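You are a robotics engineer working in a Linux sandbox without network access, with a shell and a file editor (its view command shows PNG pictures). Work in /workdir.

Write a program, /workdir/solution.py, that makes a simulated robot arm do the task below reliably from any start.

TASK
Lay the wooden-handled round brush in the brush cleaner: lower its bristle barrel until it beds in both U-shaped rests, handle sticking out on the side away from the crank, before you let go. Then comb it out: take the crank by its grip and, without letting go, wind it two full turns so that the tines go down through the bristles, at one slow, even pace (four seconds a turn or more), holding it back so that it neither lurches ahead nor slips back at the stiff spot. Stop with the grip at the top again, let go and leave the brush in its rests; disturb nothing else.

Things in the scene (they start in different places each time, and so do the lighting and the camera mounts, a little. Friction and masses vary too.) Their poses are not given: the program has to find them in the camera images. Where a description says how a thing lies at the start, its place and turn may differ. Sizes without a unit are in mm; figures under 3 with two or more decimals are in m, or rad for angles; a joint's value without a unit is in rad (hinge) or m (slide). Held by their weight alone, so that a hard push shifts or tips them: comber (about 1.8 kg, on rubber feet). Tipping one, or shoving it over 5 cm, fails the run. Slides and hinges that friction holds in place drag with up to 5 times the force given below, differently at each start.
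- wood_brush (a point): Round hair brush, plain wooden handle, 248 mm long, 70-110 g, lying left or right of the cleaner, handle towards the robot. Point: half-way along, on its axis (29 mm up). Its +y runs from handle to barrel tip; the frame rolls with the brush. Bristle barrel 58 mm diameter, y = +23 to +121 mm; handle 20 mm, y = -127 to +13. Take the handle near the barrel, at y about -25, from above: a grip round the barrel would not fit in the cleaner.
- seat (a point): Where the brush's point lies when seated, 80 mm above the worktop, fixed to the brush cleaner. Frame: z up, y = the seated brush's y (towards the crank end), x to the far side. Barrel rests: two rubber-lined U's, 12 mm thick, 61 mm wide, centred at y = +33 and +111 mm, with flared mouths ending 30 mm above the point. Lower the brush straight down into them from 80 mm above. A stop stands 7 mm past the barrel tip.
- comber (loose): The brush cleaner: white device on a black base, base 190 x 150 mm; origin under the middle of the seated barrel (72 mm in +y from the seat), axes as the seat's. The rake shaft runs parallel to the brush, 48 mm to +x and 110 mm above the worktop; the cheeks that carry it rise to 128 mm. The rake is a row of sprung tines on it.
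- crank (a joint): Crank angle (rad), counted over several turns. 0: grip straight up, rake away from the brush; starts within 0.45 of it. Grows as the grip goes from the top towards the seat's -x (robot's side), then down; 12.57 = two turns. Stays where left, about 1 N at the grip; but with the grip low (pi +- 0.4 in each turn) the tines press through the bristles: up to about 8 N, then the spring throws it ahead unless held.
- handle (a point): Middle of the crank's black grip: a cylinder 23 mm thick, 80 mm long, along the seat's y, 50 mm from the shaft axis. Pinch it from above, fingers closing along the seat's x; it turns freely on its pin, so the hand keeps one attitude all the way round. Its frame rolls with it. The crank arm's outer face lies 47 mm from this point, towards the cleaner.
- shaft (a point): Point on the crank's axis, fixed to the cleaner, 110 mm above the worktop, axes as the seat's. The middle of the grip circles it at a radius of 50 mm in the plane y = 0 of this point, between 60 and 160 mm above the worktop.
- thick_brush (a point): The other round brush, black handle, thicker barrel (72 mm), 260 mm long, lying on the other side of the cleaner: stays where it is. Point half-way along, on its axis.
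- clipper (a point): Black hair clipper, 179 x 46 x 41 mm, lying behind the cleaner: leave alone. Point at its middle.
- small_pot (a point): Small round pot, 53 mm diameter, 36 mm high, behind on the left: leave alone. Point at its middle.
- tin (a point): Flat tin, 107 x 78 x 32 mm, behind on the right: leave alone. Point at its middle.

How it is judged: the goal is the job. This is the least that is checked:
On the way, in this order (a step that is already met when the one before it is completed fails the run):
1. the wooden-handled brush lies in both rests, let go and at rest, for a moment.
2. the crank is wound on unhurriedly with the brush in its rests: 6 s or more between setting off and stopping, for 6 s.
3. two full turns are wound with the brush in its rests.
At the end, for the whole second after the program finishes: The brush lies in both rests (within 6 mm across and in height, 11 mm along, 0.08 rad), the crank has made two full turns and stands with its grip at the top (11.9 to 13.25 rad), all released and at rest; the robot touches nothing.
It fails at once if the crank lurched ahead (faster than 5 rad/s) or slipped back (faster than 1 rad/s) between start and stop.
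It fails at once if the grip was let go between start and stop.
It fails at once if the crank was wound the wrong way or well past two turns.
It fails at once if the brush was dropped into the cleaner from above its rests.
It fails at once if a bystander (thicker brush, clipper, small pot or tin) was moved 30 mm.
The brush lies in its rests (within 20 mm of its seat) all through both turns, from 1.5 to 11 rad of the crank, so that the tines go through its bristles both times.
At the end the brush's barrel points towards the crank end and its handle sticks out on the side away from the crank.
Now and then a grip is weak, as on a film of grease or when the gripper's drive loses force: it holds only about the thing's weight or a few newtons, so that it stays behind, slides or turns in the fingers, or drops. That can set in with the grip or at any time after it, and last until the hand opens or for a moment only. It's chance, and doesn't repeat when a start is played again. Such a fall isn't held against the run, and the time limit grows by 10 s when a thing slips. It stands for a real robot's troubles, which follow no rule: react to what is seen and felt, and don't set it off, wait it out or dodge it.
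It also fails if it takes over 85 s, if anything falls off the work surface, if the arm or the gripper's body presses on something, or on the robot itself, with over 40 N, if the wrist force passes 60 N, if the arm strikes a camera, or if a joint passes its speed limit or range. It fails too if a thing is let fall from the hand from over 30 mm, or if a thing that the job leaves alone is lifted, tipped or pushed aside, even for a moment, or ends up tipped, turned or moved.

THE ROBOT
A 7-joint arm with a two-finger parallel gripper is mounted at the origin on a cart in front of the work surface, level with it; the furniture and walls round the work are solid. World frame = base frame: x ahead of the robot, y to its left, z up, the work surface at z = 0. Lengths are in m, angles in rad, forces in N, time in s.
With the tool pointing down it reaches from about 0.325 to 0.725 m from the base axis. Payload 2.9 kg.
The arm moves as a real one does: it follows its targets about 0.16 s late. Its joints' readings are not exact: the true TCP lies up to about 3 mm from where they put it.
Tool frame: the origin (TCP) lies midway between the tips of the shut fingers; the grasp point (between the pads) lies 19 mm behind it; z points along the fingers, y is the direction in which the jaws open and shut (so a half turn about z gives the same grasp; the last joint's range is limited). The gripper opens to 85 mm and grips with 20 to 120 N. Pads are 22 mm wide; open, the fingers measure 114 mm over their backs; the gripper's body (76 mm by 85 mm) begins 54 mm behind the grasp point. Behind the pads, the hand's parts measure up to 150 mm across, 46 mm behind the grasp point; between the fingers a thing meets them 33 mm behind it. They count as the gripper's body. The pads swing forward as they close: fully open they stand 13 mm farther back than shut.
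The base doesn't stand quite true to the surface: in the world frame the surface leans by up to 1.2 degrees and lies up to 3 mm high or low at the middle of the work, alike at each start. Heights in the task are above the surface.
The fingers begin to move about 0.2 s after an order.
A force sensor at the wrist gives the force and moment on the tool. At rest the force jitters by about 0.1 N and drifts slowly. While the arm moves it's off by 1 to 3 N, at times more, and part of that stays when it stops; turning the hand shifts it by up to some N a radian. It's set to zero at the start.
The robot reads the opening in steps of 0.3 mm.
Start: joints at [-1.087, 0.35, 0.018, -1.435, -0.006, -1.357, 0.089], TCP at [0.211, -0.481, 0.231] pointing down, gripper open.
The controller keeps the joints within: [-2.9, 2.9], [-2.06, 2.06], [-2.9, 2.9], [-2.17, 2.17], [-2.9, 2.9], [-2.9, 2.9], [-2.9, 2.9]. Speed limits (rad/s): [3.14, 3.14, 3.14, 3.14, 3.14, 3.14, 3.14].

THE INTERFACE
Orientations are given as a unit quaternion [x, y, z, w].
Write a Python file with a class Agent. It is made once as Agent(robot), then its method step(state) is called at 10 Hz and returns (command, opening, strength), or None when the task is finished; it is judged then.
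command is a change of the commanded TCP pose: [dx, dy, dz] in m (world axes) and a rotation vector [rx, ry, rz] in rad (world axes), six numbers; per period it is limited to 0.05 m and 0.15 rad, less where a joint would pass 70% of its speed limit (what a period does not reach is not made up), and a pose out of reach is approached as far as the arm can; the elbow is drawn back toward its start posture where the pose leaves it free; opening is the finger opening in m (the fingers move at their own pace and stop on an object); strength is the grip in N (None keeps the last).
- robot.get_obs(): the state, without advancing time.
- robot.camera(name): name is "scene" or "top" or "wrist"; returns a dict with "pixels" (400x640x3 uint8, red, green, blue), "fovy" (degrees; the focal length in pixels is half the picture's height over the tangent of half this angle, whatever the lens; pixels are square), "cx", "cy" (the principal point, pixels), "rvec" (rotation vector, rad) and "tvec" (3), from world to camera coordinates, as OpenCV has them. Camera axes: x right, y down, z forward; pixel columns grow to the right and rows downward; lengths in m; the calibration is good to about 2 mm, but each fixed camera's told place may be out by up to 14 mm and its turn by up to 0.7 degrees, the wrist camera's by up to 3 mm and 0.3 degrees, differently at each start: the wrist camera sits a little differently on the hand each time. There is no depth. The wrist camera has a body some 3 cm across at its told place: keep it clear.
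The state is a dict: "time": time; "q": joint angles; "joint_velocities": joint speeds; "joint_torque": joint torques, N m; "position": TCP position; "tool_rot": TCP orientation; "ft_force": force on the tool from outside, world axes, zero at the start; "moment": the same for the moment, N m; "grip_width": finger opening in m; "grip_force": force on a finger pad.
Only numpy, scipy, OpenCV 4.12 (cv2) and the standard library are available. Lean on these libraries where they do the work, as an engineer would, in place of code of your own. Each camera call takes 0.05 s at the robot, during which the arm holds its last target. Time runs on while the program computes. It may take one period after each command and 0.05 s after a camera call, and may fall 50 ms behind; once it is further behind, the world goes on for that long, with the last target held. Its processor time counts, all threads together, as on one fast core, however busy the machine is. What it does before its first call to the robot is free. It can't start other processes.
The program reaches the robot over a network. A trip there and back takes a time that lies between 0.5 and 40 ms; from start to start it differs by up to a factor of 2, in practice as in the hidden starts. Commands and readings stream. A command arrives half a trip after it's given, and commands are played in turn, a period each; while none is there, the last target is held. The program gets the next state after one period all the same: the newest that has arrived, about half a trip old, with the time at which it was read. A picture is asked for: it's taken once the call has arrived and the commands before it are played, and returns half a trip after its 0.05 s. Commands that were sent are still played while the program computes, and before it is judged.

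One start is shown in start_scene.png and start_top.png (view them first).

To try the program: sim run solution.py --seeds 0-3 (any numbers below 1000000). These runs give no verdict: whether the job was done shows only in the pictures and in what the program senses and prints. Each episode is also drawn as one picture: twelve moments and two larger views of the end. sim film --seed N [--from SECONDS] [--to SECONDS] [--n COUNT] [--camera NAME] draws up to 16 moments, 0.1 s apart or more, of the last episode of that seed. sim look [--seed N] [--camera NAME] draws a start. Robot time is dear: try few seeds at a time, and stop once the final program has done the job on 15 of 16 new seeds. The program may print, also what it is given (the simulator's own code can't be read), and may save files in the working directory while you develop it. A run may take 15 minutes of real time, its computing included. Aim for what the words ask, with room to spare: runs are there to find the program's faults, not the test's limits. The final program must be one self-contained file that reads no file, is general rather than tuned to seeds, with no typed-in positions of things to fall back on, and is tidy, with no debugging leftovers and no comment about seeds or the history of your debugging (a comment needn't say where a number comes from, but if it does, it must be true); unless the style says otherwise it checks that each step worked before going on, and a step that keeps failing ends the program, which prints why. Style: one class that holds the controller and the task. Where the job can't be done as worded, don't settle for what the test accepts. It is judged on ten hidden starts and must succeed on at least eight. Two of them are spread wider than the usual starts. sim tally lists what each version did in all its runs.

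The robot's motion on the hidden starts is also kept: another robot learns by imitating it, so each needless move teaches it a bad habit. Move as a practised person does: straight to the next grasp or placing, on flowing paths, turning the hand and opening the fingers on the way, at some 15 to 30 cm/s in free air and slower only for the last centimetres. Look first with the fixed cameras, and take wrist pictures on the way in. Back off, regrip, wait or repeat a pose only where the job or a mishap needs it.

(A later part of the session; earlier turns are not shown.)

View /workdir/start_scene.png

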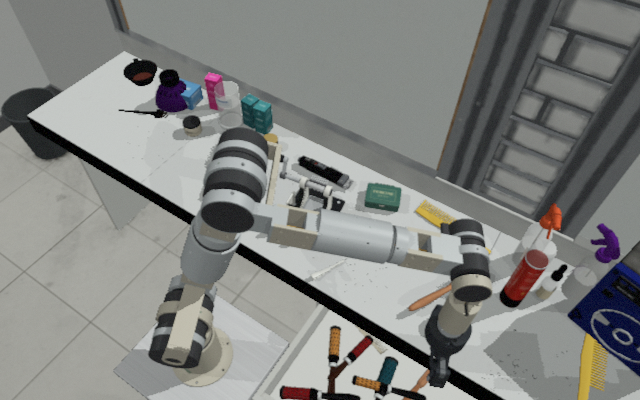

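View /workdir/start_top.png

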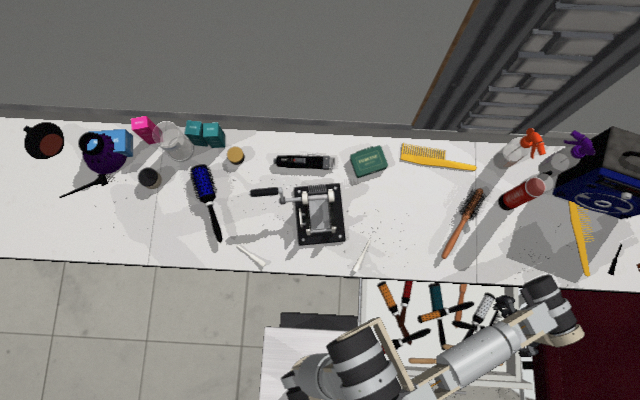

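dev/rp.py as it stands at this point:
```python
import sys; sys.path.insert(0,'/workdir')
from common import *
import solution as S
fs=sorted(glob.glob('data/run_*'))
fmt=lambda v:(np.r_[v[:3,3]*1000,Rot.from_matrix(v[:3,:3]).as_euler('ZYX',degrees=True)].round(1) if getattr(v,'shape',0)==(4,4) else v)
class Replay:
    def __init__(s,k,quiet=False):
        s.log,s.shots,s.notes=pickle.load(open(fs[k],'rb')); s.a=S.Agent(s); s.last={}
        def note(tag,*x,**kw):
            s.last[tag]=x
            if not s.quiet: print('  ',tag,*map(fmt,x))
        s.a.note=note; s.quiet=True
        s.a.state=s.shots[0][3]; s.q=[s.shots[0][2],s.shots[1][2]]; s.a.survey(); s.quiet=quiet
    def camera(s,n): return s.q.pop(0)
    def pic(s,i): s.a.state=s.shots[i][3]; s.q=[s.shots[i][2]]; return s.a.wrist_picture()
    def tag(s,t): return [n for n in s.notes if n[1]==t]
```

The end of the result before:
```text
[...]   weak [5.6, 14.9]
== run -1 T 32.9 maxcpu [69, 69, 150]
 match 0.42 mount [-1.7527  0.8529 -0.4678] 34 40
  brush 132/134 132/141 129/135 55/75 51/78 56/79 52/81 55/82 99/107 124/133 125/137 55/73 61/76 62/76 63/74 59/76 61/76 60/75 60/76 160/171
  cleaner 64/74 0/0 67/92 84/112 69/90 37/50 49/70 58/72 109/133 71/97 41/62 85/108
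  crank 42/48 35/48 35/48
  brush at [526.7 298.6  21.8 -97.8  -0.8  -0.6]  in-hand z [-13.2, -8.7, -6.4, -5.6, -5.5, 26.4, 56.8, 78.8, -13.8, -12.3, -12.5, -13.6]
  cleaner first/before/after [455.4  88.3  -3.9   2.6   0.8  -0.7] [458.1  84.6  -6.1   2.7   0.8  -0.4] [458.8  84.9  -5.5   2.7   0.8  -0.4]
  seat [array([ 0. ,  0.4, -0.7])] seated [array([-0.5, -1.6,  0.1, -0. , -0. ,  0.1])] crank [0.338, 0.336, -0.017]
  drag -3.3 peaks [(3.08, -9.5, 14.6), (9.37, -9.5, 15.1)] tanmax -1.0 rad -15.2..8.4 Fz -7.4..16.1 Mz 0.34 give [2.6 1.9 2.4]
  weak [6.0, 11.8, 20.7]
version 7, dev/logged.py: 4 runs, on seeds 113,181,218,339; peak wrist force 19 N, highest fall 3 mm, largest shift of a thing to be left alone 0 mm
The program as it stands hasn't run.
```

```bash
cd /workdir/dev; python3 show.py -1 n | head -24; python3 show.py -1 l 4.5 11; python3 show.py -2 n | sed -n 4,16p; python3 show.py -1 p 2 14; sim film --seed 181 --from 4 --to 11.5 --n 16
```

View /tmp/z.png

```text
0.0 cleaner match 0.41773915 0.9903846153846154 0
0.0 brush match 0.8990411
0.0 mount [-1.7527  0.8529 -0.4678] 34 40
0.0 lean -0.6
3.77 brush [527.6 299.3  22.1 -97.8  -0.8  -0.6] 132 134 [  41.1  -27.4  184.6   85.4  -21.9 -178.6]
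4.32 brush [526.9 299.3  21.9 -97.7  -0.8  -0.6] 132 141 [ 28.2  39.5 173.9  91.3 -24.3 179.6]
4.88 brush [526.7 298.6  21.8 -97.8  -0.8  -0.6] 129 135 [ 26.8  20.7  79.5  91.  -24.5 179.7]
6.12 brush [526.9 297.2  22.  -97.3 -24.9  -0.8] 55 75 [  27.1    0.   -13.2   90.2   -0.1 -180. ]
6.67 brush [533.1 326.5  63.7 -98.5 -24.8   5.5] 51 78 [  26.    -0.6   -8.7   91.1   -0.2 -174.3]
6.67 cleaner [455.4  88.3  -3.9   2.6   0.8  -0.7] 64 74 [0.1795 0.3261 0.3614 2.9695 2.3098 2.4217]
7.63 brush [533.9 390.  206.  -85.  -21.7   6. ] 56 79 [  25.1   -0.9   -6.4   91.4   -0.2 -172.7]
8.18 brush [532.6 352.4 172.9 -81.8 -14.2   6.6] 52 81 [  24.3   -1.    -5.6   91.4   -0.2 -172.5]
8.54 brush [534.2 369.4 110.6 -90.3  -7.5   7.5] 55 82 [  24.4   -0.9   -5.5   91.5   -0.2 -171.9]
9.59 lean -0.0
9.99 brush [540.6 370.2  20.7 -98.1  -0.8  -0.6] 99 107 [  28.5   -3.6   26.4   90.1   -0.5 -179.7]
10.14 brush [539.7 370.6  20.7 -98.   -0.8  -0.7] 124 133 [ 26.6  -4.   56.8  89.9  -0.4 180. ]
10.6 brush [539.3 370.9  20.5 -98.   -0.8  -0.7] 125 137 [ 21.9   1.1  78.8  90.    0.6 179.4]
11.85 brush [540.6 369.7  20.4 -98.2  -0.8  -0.7] 55 73 [  26.5   -0.1  -13.8   90.2   -0.  -180. ]
12.41 brush [539.2 366.4  71.5 -98.5  -1.6  -0.3] 61 76 [  26.1   -0.2  -12.3   90.2   -0.  -179.4]
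12.41 cleaner [451.6  84.1  -3.8   2.6   0.8  -0.7] 0 0 [1.5107 1.535  1.5429 3.1334 2.517  5.5556]
13.16 brush [532.5 331.7 215.3 -84.6  -0.8  -0.3] 62 76 [  26.3   -0.3  -12.5   90.2   -0.  -179.6]
13.16 cleaner [455.6  87.5  -4.3   2.8   0.8  -0.7] 67 92 [0.2218 0.3241 0.5701 3.0599 1.6893 2.5514]
13.71 brush [514.2 219.5 224.4 -53.5  -0.3  -2. ] 63 74 [ 26.3  -0.2 -13.6  90.   -0.  179. ]
13.71 cleaner [457.4  86.9  -4.7   2.6   0.8  -0.6] 84 112 [0.1354 0.3496 0.7222 2.7542 1.6347 1.9828]
4.58 [507. 339.  71.] [511.7 387.1 130.7] [ 0.4  0.1 -3.3] [-0.3  0.   0.7] [ 0.29 -0.03 -0.01] w48.1 f0 cpu0
4.67 [506. 328.  55.] [510.4 376.3 116.2] [ 0.5  0.  -3.1] [0.  0.  0.4] [ 0.28 -0.02 -0.02] w48.1 f0 cpu1
4.78 [504. 317.  39.] [508.8 365.1 100.8] [ 0.5 -0.1 -3. ] [-0.6  0.1  0.8] [ 0.26 -0.02 -0.02] w48.1 f0 cpu0
4.88 [503. 310.  29.] [507.3 353.9  85.2] [ 0.6 -0.2 -2.9] [ 0.1 -0.5  0.5] [ 0.27 -0.01 -0.02] w48.1 f0 cpu43
5.03 [502. 303.  19.] [505.7 339.   65.5] [ 0.6 -0.3 -3. ] [ 0.  -0.2  0.8] [ 0.27 -0.02 -0.01] w48.1 f0 cpu1
5.12 [501. 296.   9.] [504.7 330.4  53.2] [ 0.6 -0.3 -2.8] [ 0.1 -0.8  0.2] [ 0.27 -0.03  0.01] w48.1 f0 cpu0
5.22 [501. 296.   9.] [503.5 321.4  40.6] [ 0.7 -0.4 -2.8] [-0.1 -1.1 -0.1] [ 0.27 -0.01 -0.02] w48.1 f0 cpu0
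5.33 [501. 296.   9.] [502.5 312.8  29.2] [ 0.7 -0.4 -2.7] [-0.4 -0.6 -0.3] [ 0.28 -0.02 -0.  ] w48.1 f0 cpu0
5.42 [501. 296.   9.] [502.1 305.5  20.8] [ 0.7 -0.4 -2.7] [ 0.  -0.1 -0.2] [ 0.27 -0.02 -0.01] w48.1 f0 cpu0
5.53 [501. 296.   9.] [501.9 299.3  14.9] [ 0.7 -0.4 -2.7] [-0.1 -0.4 -0.2] [ 0.26 -0.01  0.  ] w48.1 f0 cpu0
5.62 [501. 296.   9.] [501.5 296.1  11.6] [ 0.7 -0.4 -2.7] [-0.2 -0.3  0.1] [ 0.27 -0.04 -0.01] w48.1 f0 cpu1
5.72 [501. 296.   9.] [501.  295.5  10.4] [ 0.7 -0.4 -2.7] [-0.3 -0.2  0. ] [ 0.29 -0.01 -0.01] w48.1 f0 cpu0
5.83 [501. 296.   9.] [500.6 295.6  10.2] [ 0.7 -0.4 -2.7] [ 0.1 -0.   0.1] [ 0.27 -0.04 -0.01] w48.1 f0 cpu0
5.92 [501. 296.   9.] [500.  295.5  10.3] [ 0.7 -0.4 -2.7] [ 0.1 -0.2 -0.1] [ 0.26 -0.02 -0.  ] w34.7 f0 cpu0
6.03 [501. 296.   9.] [499.5 295.3  10.4] [ 0.7 -0.4 -2.7] [ 0.3  0.6 -0.9] [ 0.24 -0.02  0.  ] w19.6 f2 cpu0
6.12 [503. 311.  31.] [499.1 295.   10.6] [ 0.7 -0.4 -2.7] [0.5 0.3 0.9] [ 0.26 -0.15  0.05] w16.9 f98 cpu26
6.28 [505. 326.  52.] [499.5 295.9  11.5] [ 0.8 -0.4 -2.8] [-0.3 -0.5 -1.6] [ 0.31  0.04 -0.03] w16.9 f98 cpu0
6.38 [507. 340.  74.] [500.9 299.2  15.5] [ 0.8 -0.4 -2.9] [-0.4 -0.6 -1.3] [ 0.35  0.06 -0.01] w16.9 f98 cpu1
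6.47 [509. 355.  95.] [501.9 304.8  23.7] [ 0.8 -0.5 -3. ] [-0.2 -0.3 -1.4] [ 0.35  0.06 -0.01] w16.9 f98 cpu0
6.58 [511. 370. 117.] [503.8 312.8  36.8] [ 0.8 -0.5 -3.2] [-0.2 -0.5 -1.8] [ 0.38  0.06 -0.02] w16.9 f98 cpu0
6.67 [513. 385. 138.] [506.5 324.5  54.8] [ 0.7 -0.5 -3.3] [ 0.3 -0.3 -1.4] [ 0.35  0.05 -0.02] w16.9 f98 cpu69
6.83 [515. 399. 160.] [507.4 344.8  81. ] [ 0.7 -0.4 -3.2] [-1.1  0.1 -1.5] [ 0.38  0.07 -0.01] w16.9 f98 cpu0
6.93 [517. 414. 181.] [507.6 358.   97.7] [ 0.8 -0.6 -3.4] [ 0.5 -0.8 -1.3] [ 0.36  0.04 -0.  ] w16.9 f98 cpu0
7.03 [519. 429. 203.] [509.5 372.3 117.5] [ 0.8 -0.7 -3.4] [-0.2 -0.5 -0.7] [ 0.35  0.04 -0.  ] w16.9 f98 cpu0
7.13 [516. 403. 204.] [512.2 387.  138.8] [ 0.8 -0.8 -3.5] [ 0.1  0.3 -0.2] [0.36 0.04 0.  ] w16.9 f98 cpu0
7.23 [513. 377. 206.] [514.1 400.9 159.1] [ 0.9 -0.9 -3.6] [0.3 0.5 0. ] [ 0.38  0.03 -0.  ] w16.9 f98 cpu0
7.33 [510. 351. 207.] [512.9 409.8 175.9] [ 1.  -0.9 -3.5] [ 0.1  0.5 -0.5] [0.39 0.02 0.  ] w16.9 f98 cpu0
7.43 [506. 326. 208.] [511.  410.  184.9] [ 1.1 -1.  -3.3] [-1.6  0.7 -2.5] [ 0.45  0.16 -0.03] w16.6 f98 cpu0
7.53 [503. 300. 210.] [510.6 401.5 194.6] [ 1.3 -1.  -3.1] [ 0.2  2.  -0.4] [ 0.4   0.09 -0.01] w16.6 f98 cpu0
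7.63 [509. 343. 186.] [509.1 384.1 201.3] [ 1.4 -1.2 -3. ] [ 0.4  1.2 -1. ] [0.36 0.1  0.01] w16.6 f98 cpu14
7.78 [509. 348. 165.] [508.2 352.6 206.5] [ 1.4 -1.4 -3. ] [-1.   0.7 -0.7] [ 0.2   0.13 -0.02] w16.6 f98 cpu1
7.88 [510. 353. 144.] [508.7 338.  203.2] [ 1.4 -1.5 -2.9] [-0.3 -1.2 -1.2] [ 0.15  0.09 -0.  ] w16.6 f98 cpu0
7.98 [511. 358. 123.] [507.5 334.4 195.2] [ 1.3 -1.6 -2.8] [-0.2 -0.7 -1.3] [ 0.16  0.13 -0.02] w16.6 f98 cpu0
8.08 [511. 362. 101.] [507.2 337.6 184.1] [ 1.3 -1.8 -2.7] [-0.4 -0.5 -0. ] [ 0.14  0.21 -0.05] w16.6 f98 cpu0
8.18 [512. 367.  80.] [508.9 346.  168.3] [ 1.3 -1.9 -2.8] [-0.3 -0.3 -1.5] [ 0.23  0.1  -0.  ] w16.6 f98 cpu14
8.34 [513. 372.  59.] [509.4 355.9 142.3] [ 1.4 -1.9 -3. ] [-0.7  0.9 -0.4] [ 0.15  0.08 -0.01] w16.6 f98 cpu1
8.44 [514. 377.  38.] [509.7 361.4 125.4] [ 1.4 -2.1 -3. ] [-0.4  0.5 -1. ] [ 0.14  0.09 -0.01] w16.6 f98 cpu0
8.54 [514. 376.  28.] [509.8 367.2 105.6] [ 1.4 -2.2 -3.1] [ 0.1 -0.6 -0.8] [ 0.11  0.1  -0.01] w16.6 f98 cpu23
8.69 [514. 376.  19.] [510.8 372.7  79.8] [ 1.5 -2.3 -3.3] [ 0.5 -0.2  0.2] [ 0.06  0.1  -0.01] w16.6 f98 cpu0
8.79 [514. 376.  19.] [511.9 375.5  64.4] [ 1.5 -2.5 -3.4] [-0.4  0.  -1.8] [0.07 0.1  0.01] w16.6 f98 cpu1
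8.89 [514. 376.  19.] [512.8 377.3  49.1] [ 1.6 -2.6 -3.5] [-1.  -0.7 -1.1] [ 0.04  0.08 -0.01] w16.6 f98 cpu0
8.99 [514. 376.  19.] [513.7 377.7  37. ] [ 1.6 -2.7 -3.6] [-0.4 -0.3 -1. ] [ 0.03  0.1  -0.  ] w16.6 f98 cpu0
9.09 [514. 376.  19.] [514.5 376.6  28.4] [ 1.6 -2.7 -3.8] [ 0.3 -0.6 -1.7] [ 0.01  0.11 -0.02] w16.6 f98 cpu1
9.19 [514. 376.  19.] [514.5 374.9  22.8] [ 1.6 -2.6 -3.8] [ 0.4 -0.1 -1. ] [ 0.02  0.09 -0.01] w16.6 f98 cpu0
9.29 [514. 376.  20.] [513.8 374.1  20.2] [ 1.6 -2.6 -3.8] [-0.3  0.2 -0.8] [ 0.03  0.11 -0.  ] w16.6 f98 cpu0
9.39 [514. 376.  20.] [513.9 373.7  19.2] [ 1.6 -2.6 -3.8] [-0.   0.1 -1.1] [ 0.02  0.08 -0.  ] w16.6 f98 cpu0
9.49 [514. 376.  20.] [514.  373.5  19.2] [ 1.6 -2.6 -3.8] [-0.1  0.1 -1.1] [0.02 0.08 0.  ] w16.6 f98 cpu0
9.59 [514. 376.  47.] [514.3 373.3  19.4] [ 1.6 -2.5 -3.8] [-0.   0.2  0.2] [ 0.  0. -0.] w30.0 f0 cpu0
9.69 [513. 376.  74.] [514.3 373.2  19.4] [ 1.6 -2.4 -3.8] [-0.   0.3  0.3] [0.01 0.03 0.  ] w44.8 f0 cpu0
9.79 [513. 376. 100.] [513.2 372.7  19.7] [ 1.6 -2.3 -3.7] [ 0.1  0.8 -1. ] [ 0.04 -0.05  0.  ] w48.1 f0 cpu0
9.89 [512. 376. 127.] [510.8 370.3  28.6] [ 1.7 -2.1 -3.6] [-0.6 -0.6 -1.1] [-0.02  0.04  0.01] w48.1 f0 cpu0
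9.99 [516. 374. 117.] [512.5 371.   47.7] [ 1.7 -2.  -3.6] [-0.7  0.2  0.1] [ 0.02 -0.01 -0.01] w48.1 f0 cpu69
10.14 [515. 374.  97.] [513.7 371.3  76.7] [ 1.7 -1.8 -3.3] [ 0.2 -0.2  0.1] [0. 0. 0.] w48.1 f0 cpu51
10.30 [515. 374.  77.] [513.5 372.2  96.9] [ 1.7 -1.7 -3.1] [0.2 0.  0. ] [ 0.01  0.01 -0.  ] w48.1 f0 cpu1
10.40 [515. 374.  57.] [513.8 372.5 103.6] [ 1.7 -1.6 -3. ] [-0.4  0.1  0.5] [ 0.01  0.01 -0.01] w48.1 f0 cpu0
10.50 [515. 374.  37.] [514.2 372.4 104. ] [ 1.7 -1.6 -2.9] [-0.5 -0.2 -1.2] [-0.01  0.02 -0.01] w48.1 f0 cpu0
10.60 [515. 374.  27.] [518.  375.3  99.3] [ 1.6 -1.6 -3. ] [-0.1 -0.6  1.6] [-0.   -0.02  0.01] w48.1 f0 cpu42
10.75 [515. 374.  17.] [516.  374.4  75.2] [ 1.6 -1.6 -3.2] [-0.2 -0.3  0.1] [-0.  0.  0.] w48.1 f0 cpu0
10.85 [514. 374.   7.] [515.9 373.3  59.4] [ 1.6 -1.6 -3.1] [ 0.   0.5 -0. ] [0.01 0.01 0.01] w48.1 f0 cpu0
10.95 [514. 374.   7.] [515.8 372.1  43.5] [ 1.5 -1.6 -3.1] [ 0.8 -0.3 -0.4] [-0.    0.01 -0.  ] w48.1 f0 cpu0
0.0 lean -0.6
3.46 brush [504.8 273.9  22.9 -65.6  -0.4  -1. ] 102 102 [  87.9  -29.7  181.5   81.1  -21.6 -176.8]
3.91 brush [503.5 273.4  22.7 -65.7  -0.4  -1. ] 132 137 [  33.6   30.1  182.2   90.   -23.9 -179.9]
4.46 brush [503.6 272.5  22.5 -65.7  -0.4  -0.9] 129 135 [ 23.8  18.   82.3  90.2 -24.1 179.7]
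5.72 brush [505.1 273.9  22.  -66.5 -24.4  -0.5] 64 75 [  29.4    0.7  -15.1   91.7   -0.2 -179.8]
6.27 brush [495.  298.4  57.2 -65.1 -24.5  -6.3] 68 74 [ 29.   -0.3  -9.3  90.4  -0.3 175.3]
6.27 cleaner [538.1  59.5  -5.4  10.9   0.9  -0.6] 51 58 [0.1348 0.4758 0.455  2.9718 2.418  4.0869]
7.22 brush [465.  349.8 210.5 -54.8 -20.8  -6.9] 64 74 [ 29.   -0.3  -9.1  90.3  -0.3 173.7]
7.22 cleaner [538.3  59.3  -6.6  11.1   0.9  -0.6] 92 148 [0.1671 0.5055 0.5642 2.9364 1.9151 2.2802]
7.78 brush [497.5 226.6 219.  -31.9 -13.   -5.8] 59 75 [ 28.5  -0.3  -8.6  90.3  -0.3 173.1]
7.78 cleaner [541.   59.4  -6.4  11.1   0.8  -0.6] 62 115 [0.2974 0.5173 0.9122 2.5248 1.7141 2.3477]
8.32 brush [528.3  96.1 226.8  -8.3  -5.5  -2.9] 63 76 [ 28.2  -0.3  -9.1  90.3  -0.3 173.4]
8.32 cleaner [543.9  61.1  -4.6  11.    0.8  -0.4] 89 114 [0.1193 0.2274 0.4475 2.339  1.6148 2.0355]
picture: /workdir/dev/pics/part_0_181.png
```

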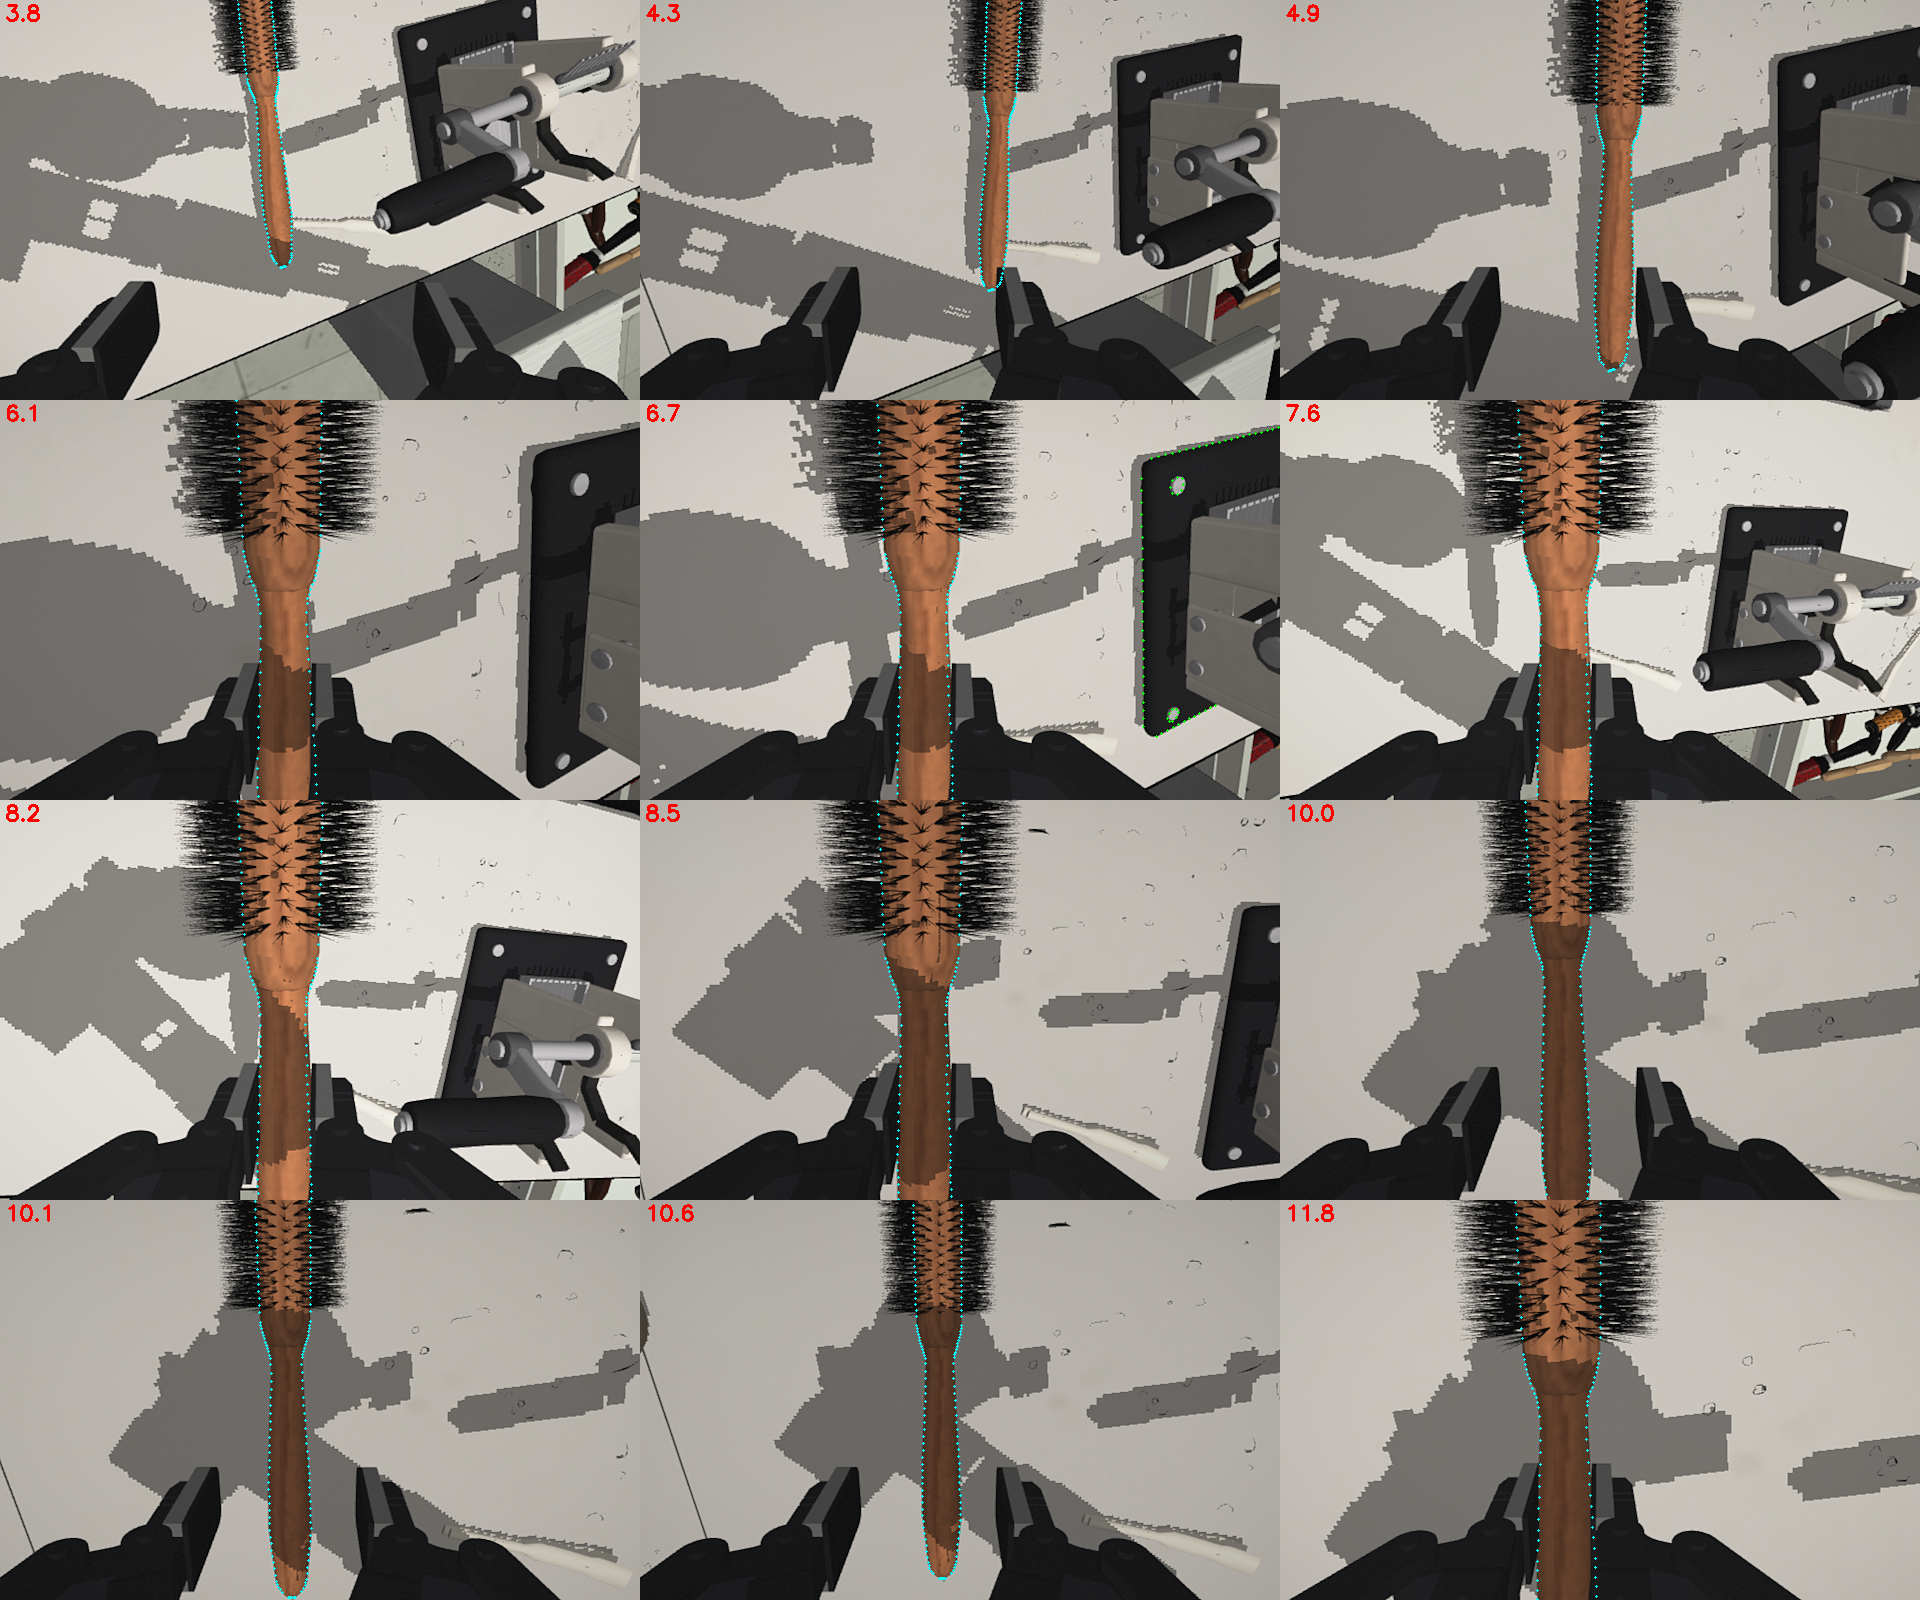

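```bash
cd /workdir/dev; cat > off8.py <<'E'
from rp import *
out=[]
for k in (-1,-2):
    r=Replay(k,True); a=r.a; n=r.tag('brush')
    for i in (5,6,7):
        v=r.pic(i); pose=v.tool@n[3][2][3]; a.hide_pads(v); e=a.edge_offsets(v,v.warmth,a.brush_edges,pose,7); m=e.shown
        if i==5: print((e.points[m,1]*1000).round().astype(int))
        print(' '.join('%4.1f'%x if g else '  --' for x,g in zip(e.offset[m],e.good[m])))
        im=cv2.resize(np.clip(v.warmth*255+40,0,255).astype(np.uint8)[:,230:350],None,fx=2.7,fy=2.7,interpolation=cv2.INTER_NEAREST); im=cv2.cvtColor(im,cv2.COLOR_GRAY2BGR)
        for p,s in zip(e.pixels,m): cv2.circle(im,tuple(np.round((p-[230,0]+.5)*2.7).astype(int).tolist()),1,(0,0,255) if s else (255,0,0),-1)
        out.append(im)
cv2.imwrite('/tmp/z.png',np.hstack(out))
E
python3 off8.py
```

View /tmp/z.png

```text
[-64 -60 -56 -52 -48 -44 -40 -12  -8  -4   0   4   7   8  10  12  13  14  16  18  19  20  22  24  28  31  34  37  40  43  46  49  52  55  58  61 -64 -60 -56
 -52 -48 -44 -40 -16 -12  -8  -4   0   4   7   8  10  12  13  14  16  18  19  20  22  24  28  31  34  37  40  43  46  49  52  55  58  61  64]
 0.2  0.2  0.1  0.1  1.3 -0.4 -1.7  0.8  0.9  0.6 -0.0 -0.0  0.1 -0.1 -0.9 -2.3 -3.0 -1.6 -0.8 -1.1 -1.2 -0.8 -0.6 -0.4 -7.2  0.2 -0.4 -5.4 -0.0 -1.0 -0.4 -1.5  0.0  0.9 -0.6 -3.2 -7.3 -6.4 -5.3 -5.1 -4.5 -3.8 -3.1  1.4  1.4  1.3  1.5  1.3  1.0  0.7  0.4 -0.4 -1.7 -2.1 -0.7 -0.4 -0.7 -0.8 -0.6 -0.4 -0.6 -1.0 -0.9  0.1 -0.1 -0.6 -2.5 -0.7 -0.6 -0.9 -0.2 -1.0 -6.4 -0.5
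 0.3  0.3  0.3  0.5  1.3 -0.5 -1.6  0.6  0.9  0.6 -0.0 -0.3 -0.3 -0.2 -1.0 -2.4 -3.2 -2.0 -1.1 -1.2 -1.6 -1.3 -0.9 -0.9 -6.1 -0.3 -0.3  0.1 -0.4 -7.2 -0.0 -0.5 -7.2  0.4 -1.9 -3.5 -7.3 -6.4 -5.3 -5.1 -4.5 -3.8 -3.1  0.9  1.1  1.4  1.3  1.1  0.6 -0.1  0.1 -0.9 -1.8 -2.4 -1.0 -0.6 -1.0 -1.1 -1.1 -1.0 -1.0 -1.4 -0.9 -5.8 -1.0 -0.9 -6.8 -0.9 -1.3 -1.0 -0.4 -1.0 -7.6 -0.6
 0.1  0.1  0.9  0.8  1.3 -0.5 -1.5  0.7  0.9  0.6  0.0 -0.3  0.1 -0.2 -1.0 -2.2 -3.4 -1.9 -1.1 -1.3 -1.6 -1.0 -0.8 -0.5 -5.6 -0.1  0.5 -3.3 -0.2 -7.2 -0.1 -0.4 -3.0 -0.3 -1.0 -1.0 -7.3 -6.4 -5.3 -5.1 -4.5 -3.9 -3.4  0.9  0.9  1.3  1.0  1.0  0.3 -0.1  0.1 -1.0 -1.8 -2.6 -1.1 -1.1 -1.3 -1.5 -1.2 -1.1 -1.0 -1.2 -0.9 -4.7 -0.5 -1.0 -7.1 -1.4 -1.6 -7.1 -0.4 -1.7 -6.4 -1.1
[-68 -64 -60 -56 -52 -48 -44 -40 -16 -12  -8  -4   0   4   7   8  10  12  13  14  16  18  19  20  22  24  28  31  34  37  40  43  46  49  52  55  58 -68 -64
 -60 -56 -52 -48 -44 -40 -16 -12  -8  -4   0   4   7   8  10  12  13  14  16  18  19  20  22  24  28  31  34  37  40  43  46  49  52  55  58]
 0.7  0.8  0.6  0.3 -1.3 -2.1 -2.4 -1.8  1.7  0.7  0.9  0.8  0.2  0.1  0.2  0.1 -0.5 -2.0 -2.2 -1.0 -0.6 -0.6 -0.6 -0.5  0.1  0.1 -0.6  0.2 -1.8 -2.9 -0.0 -7.2  0.5  0.1   --  0.8 -0.9  0.5  0.7 -0.1 -1.0 -0.9 -1.2 -0.7 -0.5  1.9  1.3  1.3  1.4  1.0  1.1  0.6  0.9 -0.1 -1.3 -0.9  0.0  0.1 -0.2 -0.3 -0.0 -0.2 -0.2 -0.5  0.0 -0.6  0.3 -0.4   -- -0.4  0.2 -0.5  0.2 -2.4
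-1.1 -0.9 -0.9  0.1 -1.4 -2.6 -3.1 -2.2  2.0  1.6  1.5  1.6  1.2  1.2  1.3  1.3  0.6 -0.6 -1.9 -0.5  0.3  0.2  0.2  0.5  1.1  1.3  1.7 -3.9  1.5  2.0  2.6  3.0  1.2  2.4  2.4  3.3  3.1  2.2  2.5  3.1 -1.1 -1.4 -1.4 -1.3 -0.8  0.6 -0.4 -0.4 -0.9 -1.4 -2.2 -3.3 -3.2 -4.5 -5.9 -7.2 -5.5 -5.5 -5.8 -6.4 -6.5 -6.4 -6.7 -7.1   -- -7.6 -7.4   -- -7.6   --   --   --   --   --
-0.9 -0.8 -0.6  0.1 -1.3 -2.5 -3.0 -2.4  2.0  1.6  1.6  1.6  1.2  1.1  1.3  1.4  0.6 -0.8 -1.9 -0.6  0.2  0.2  0.0  0.5  1.0  1.2  1.7 -3.1  2.2  2.5  2.9  3.1  1.7 -3.6  3.1  3.4  3.4  2.2  2.5  3.1 -1.1 -1.1 -1.5 -1.2 -0.9  0.6 -0.4 -0.3 -0.8 -1.5 -2.3 -3.4 -3.8 -4.7 -5.9 -7.4 -6.1 -5.6 -6.0 -6.4 -6.5 -6.6 -7.0 -7.3   -- -7.5   --   -- -0.1   --   --   --   --   --
```

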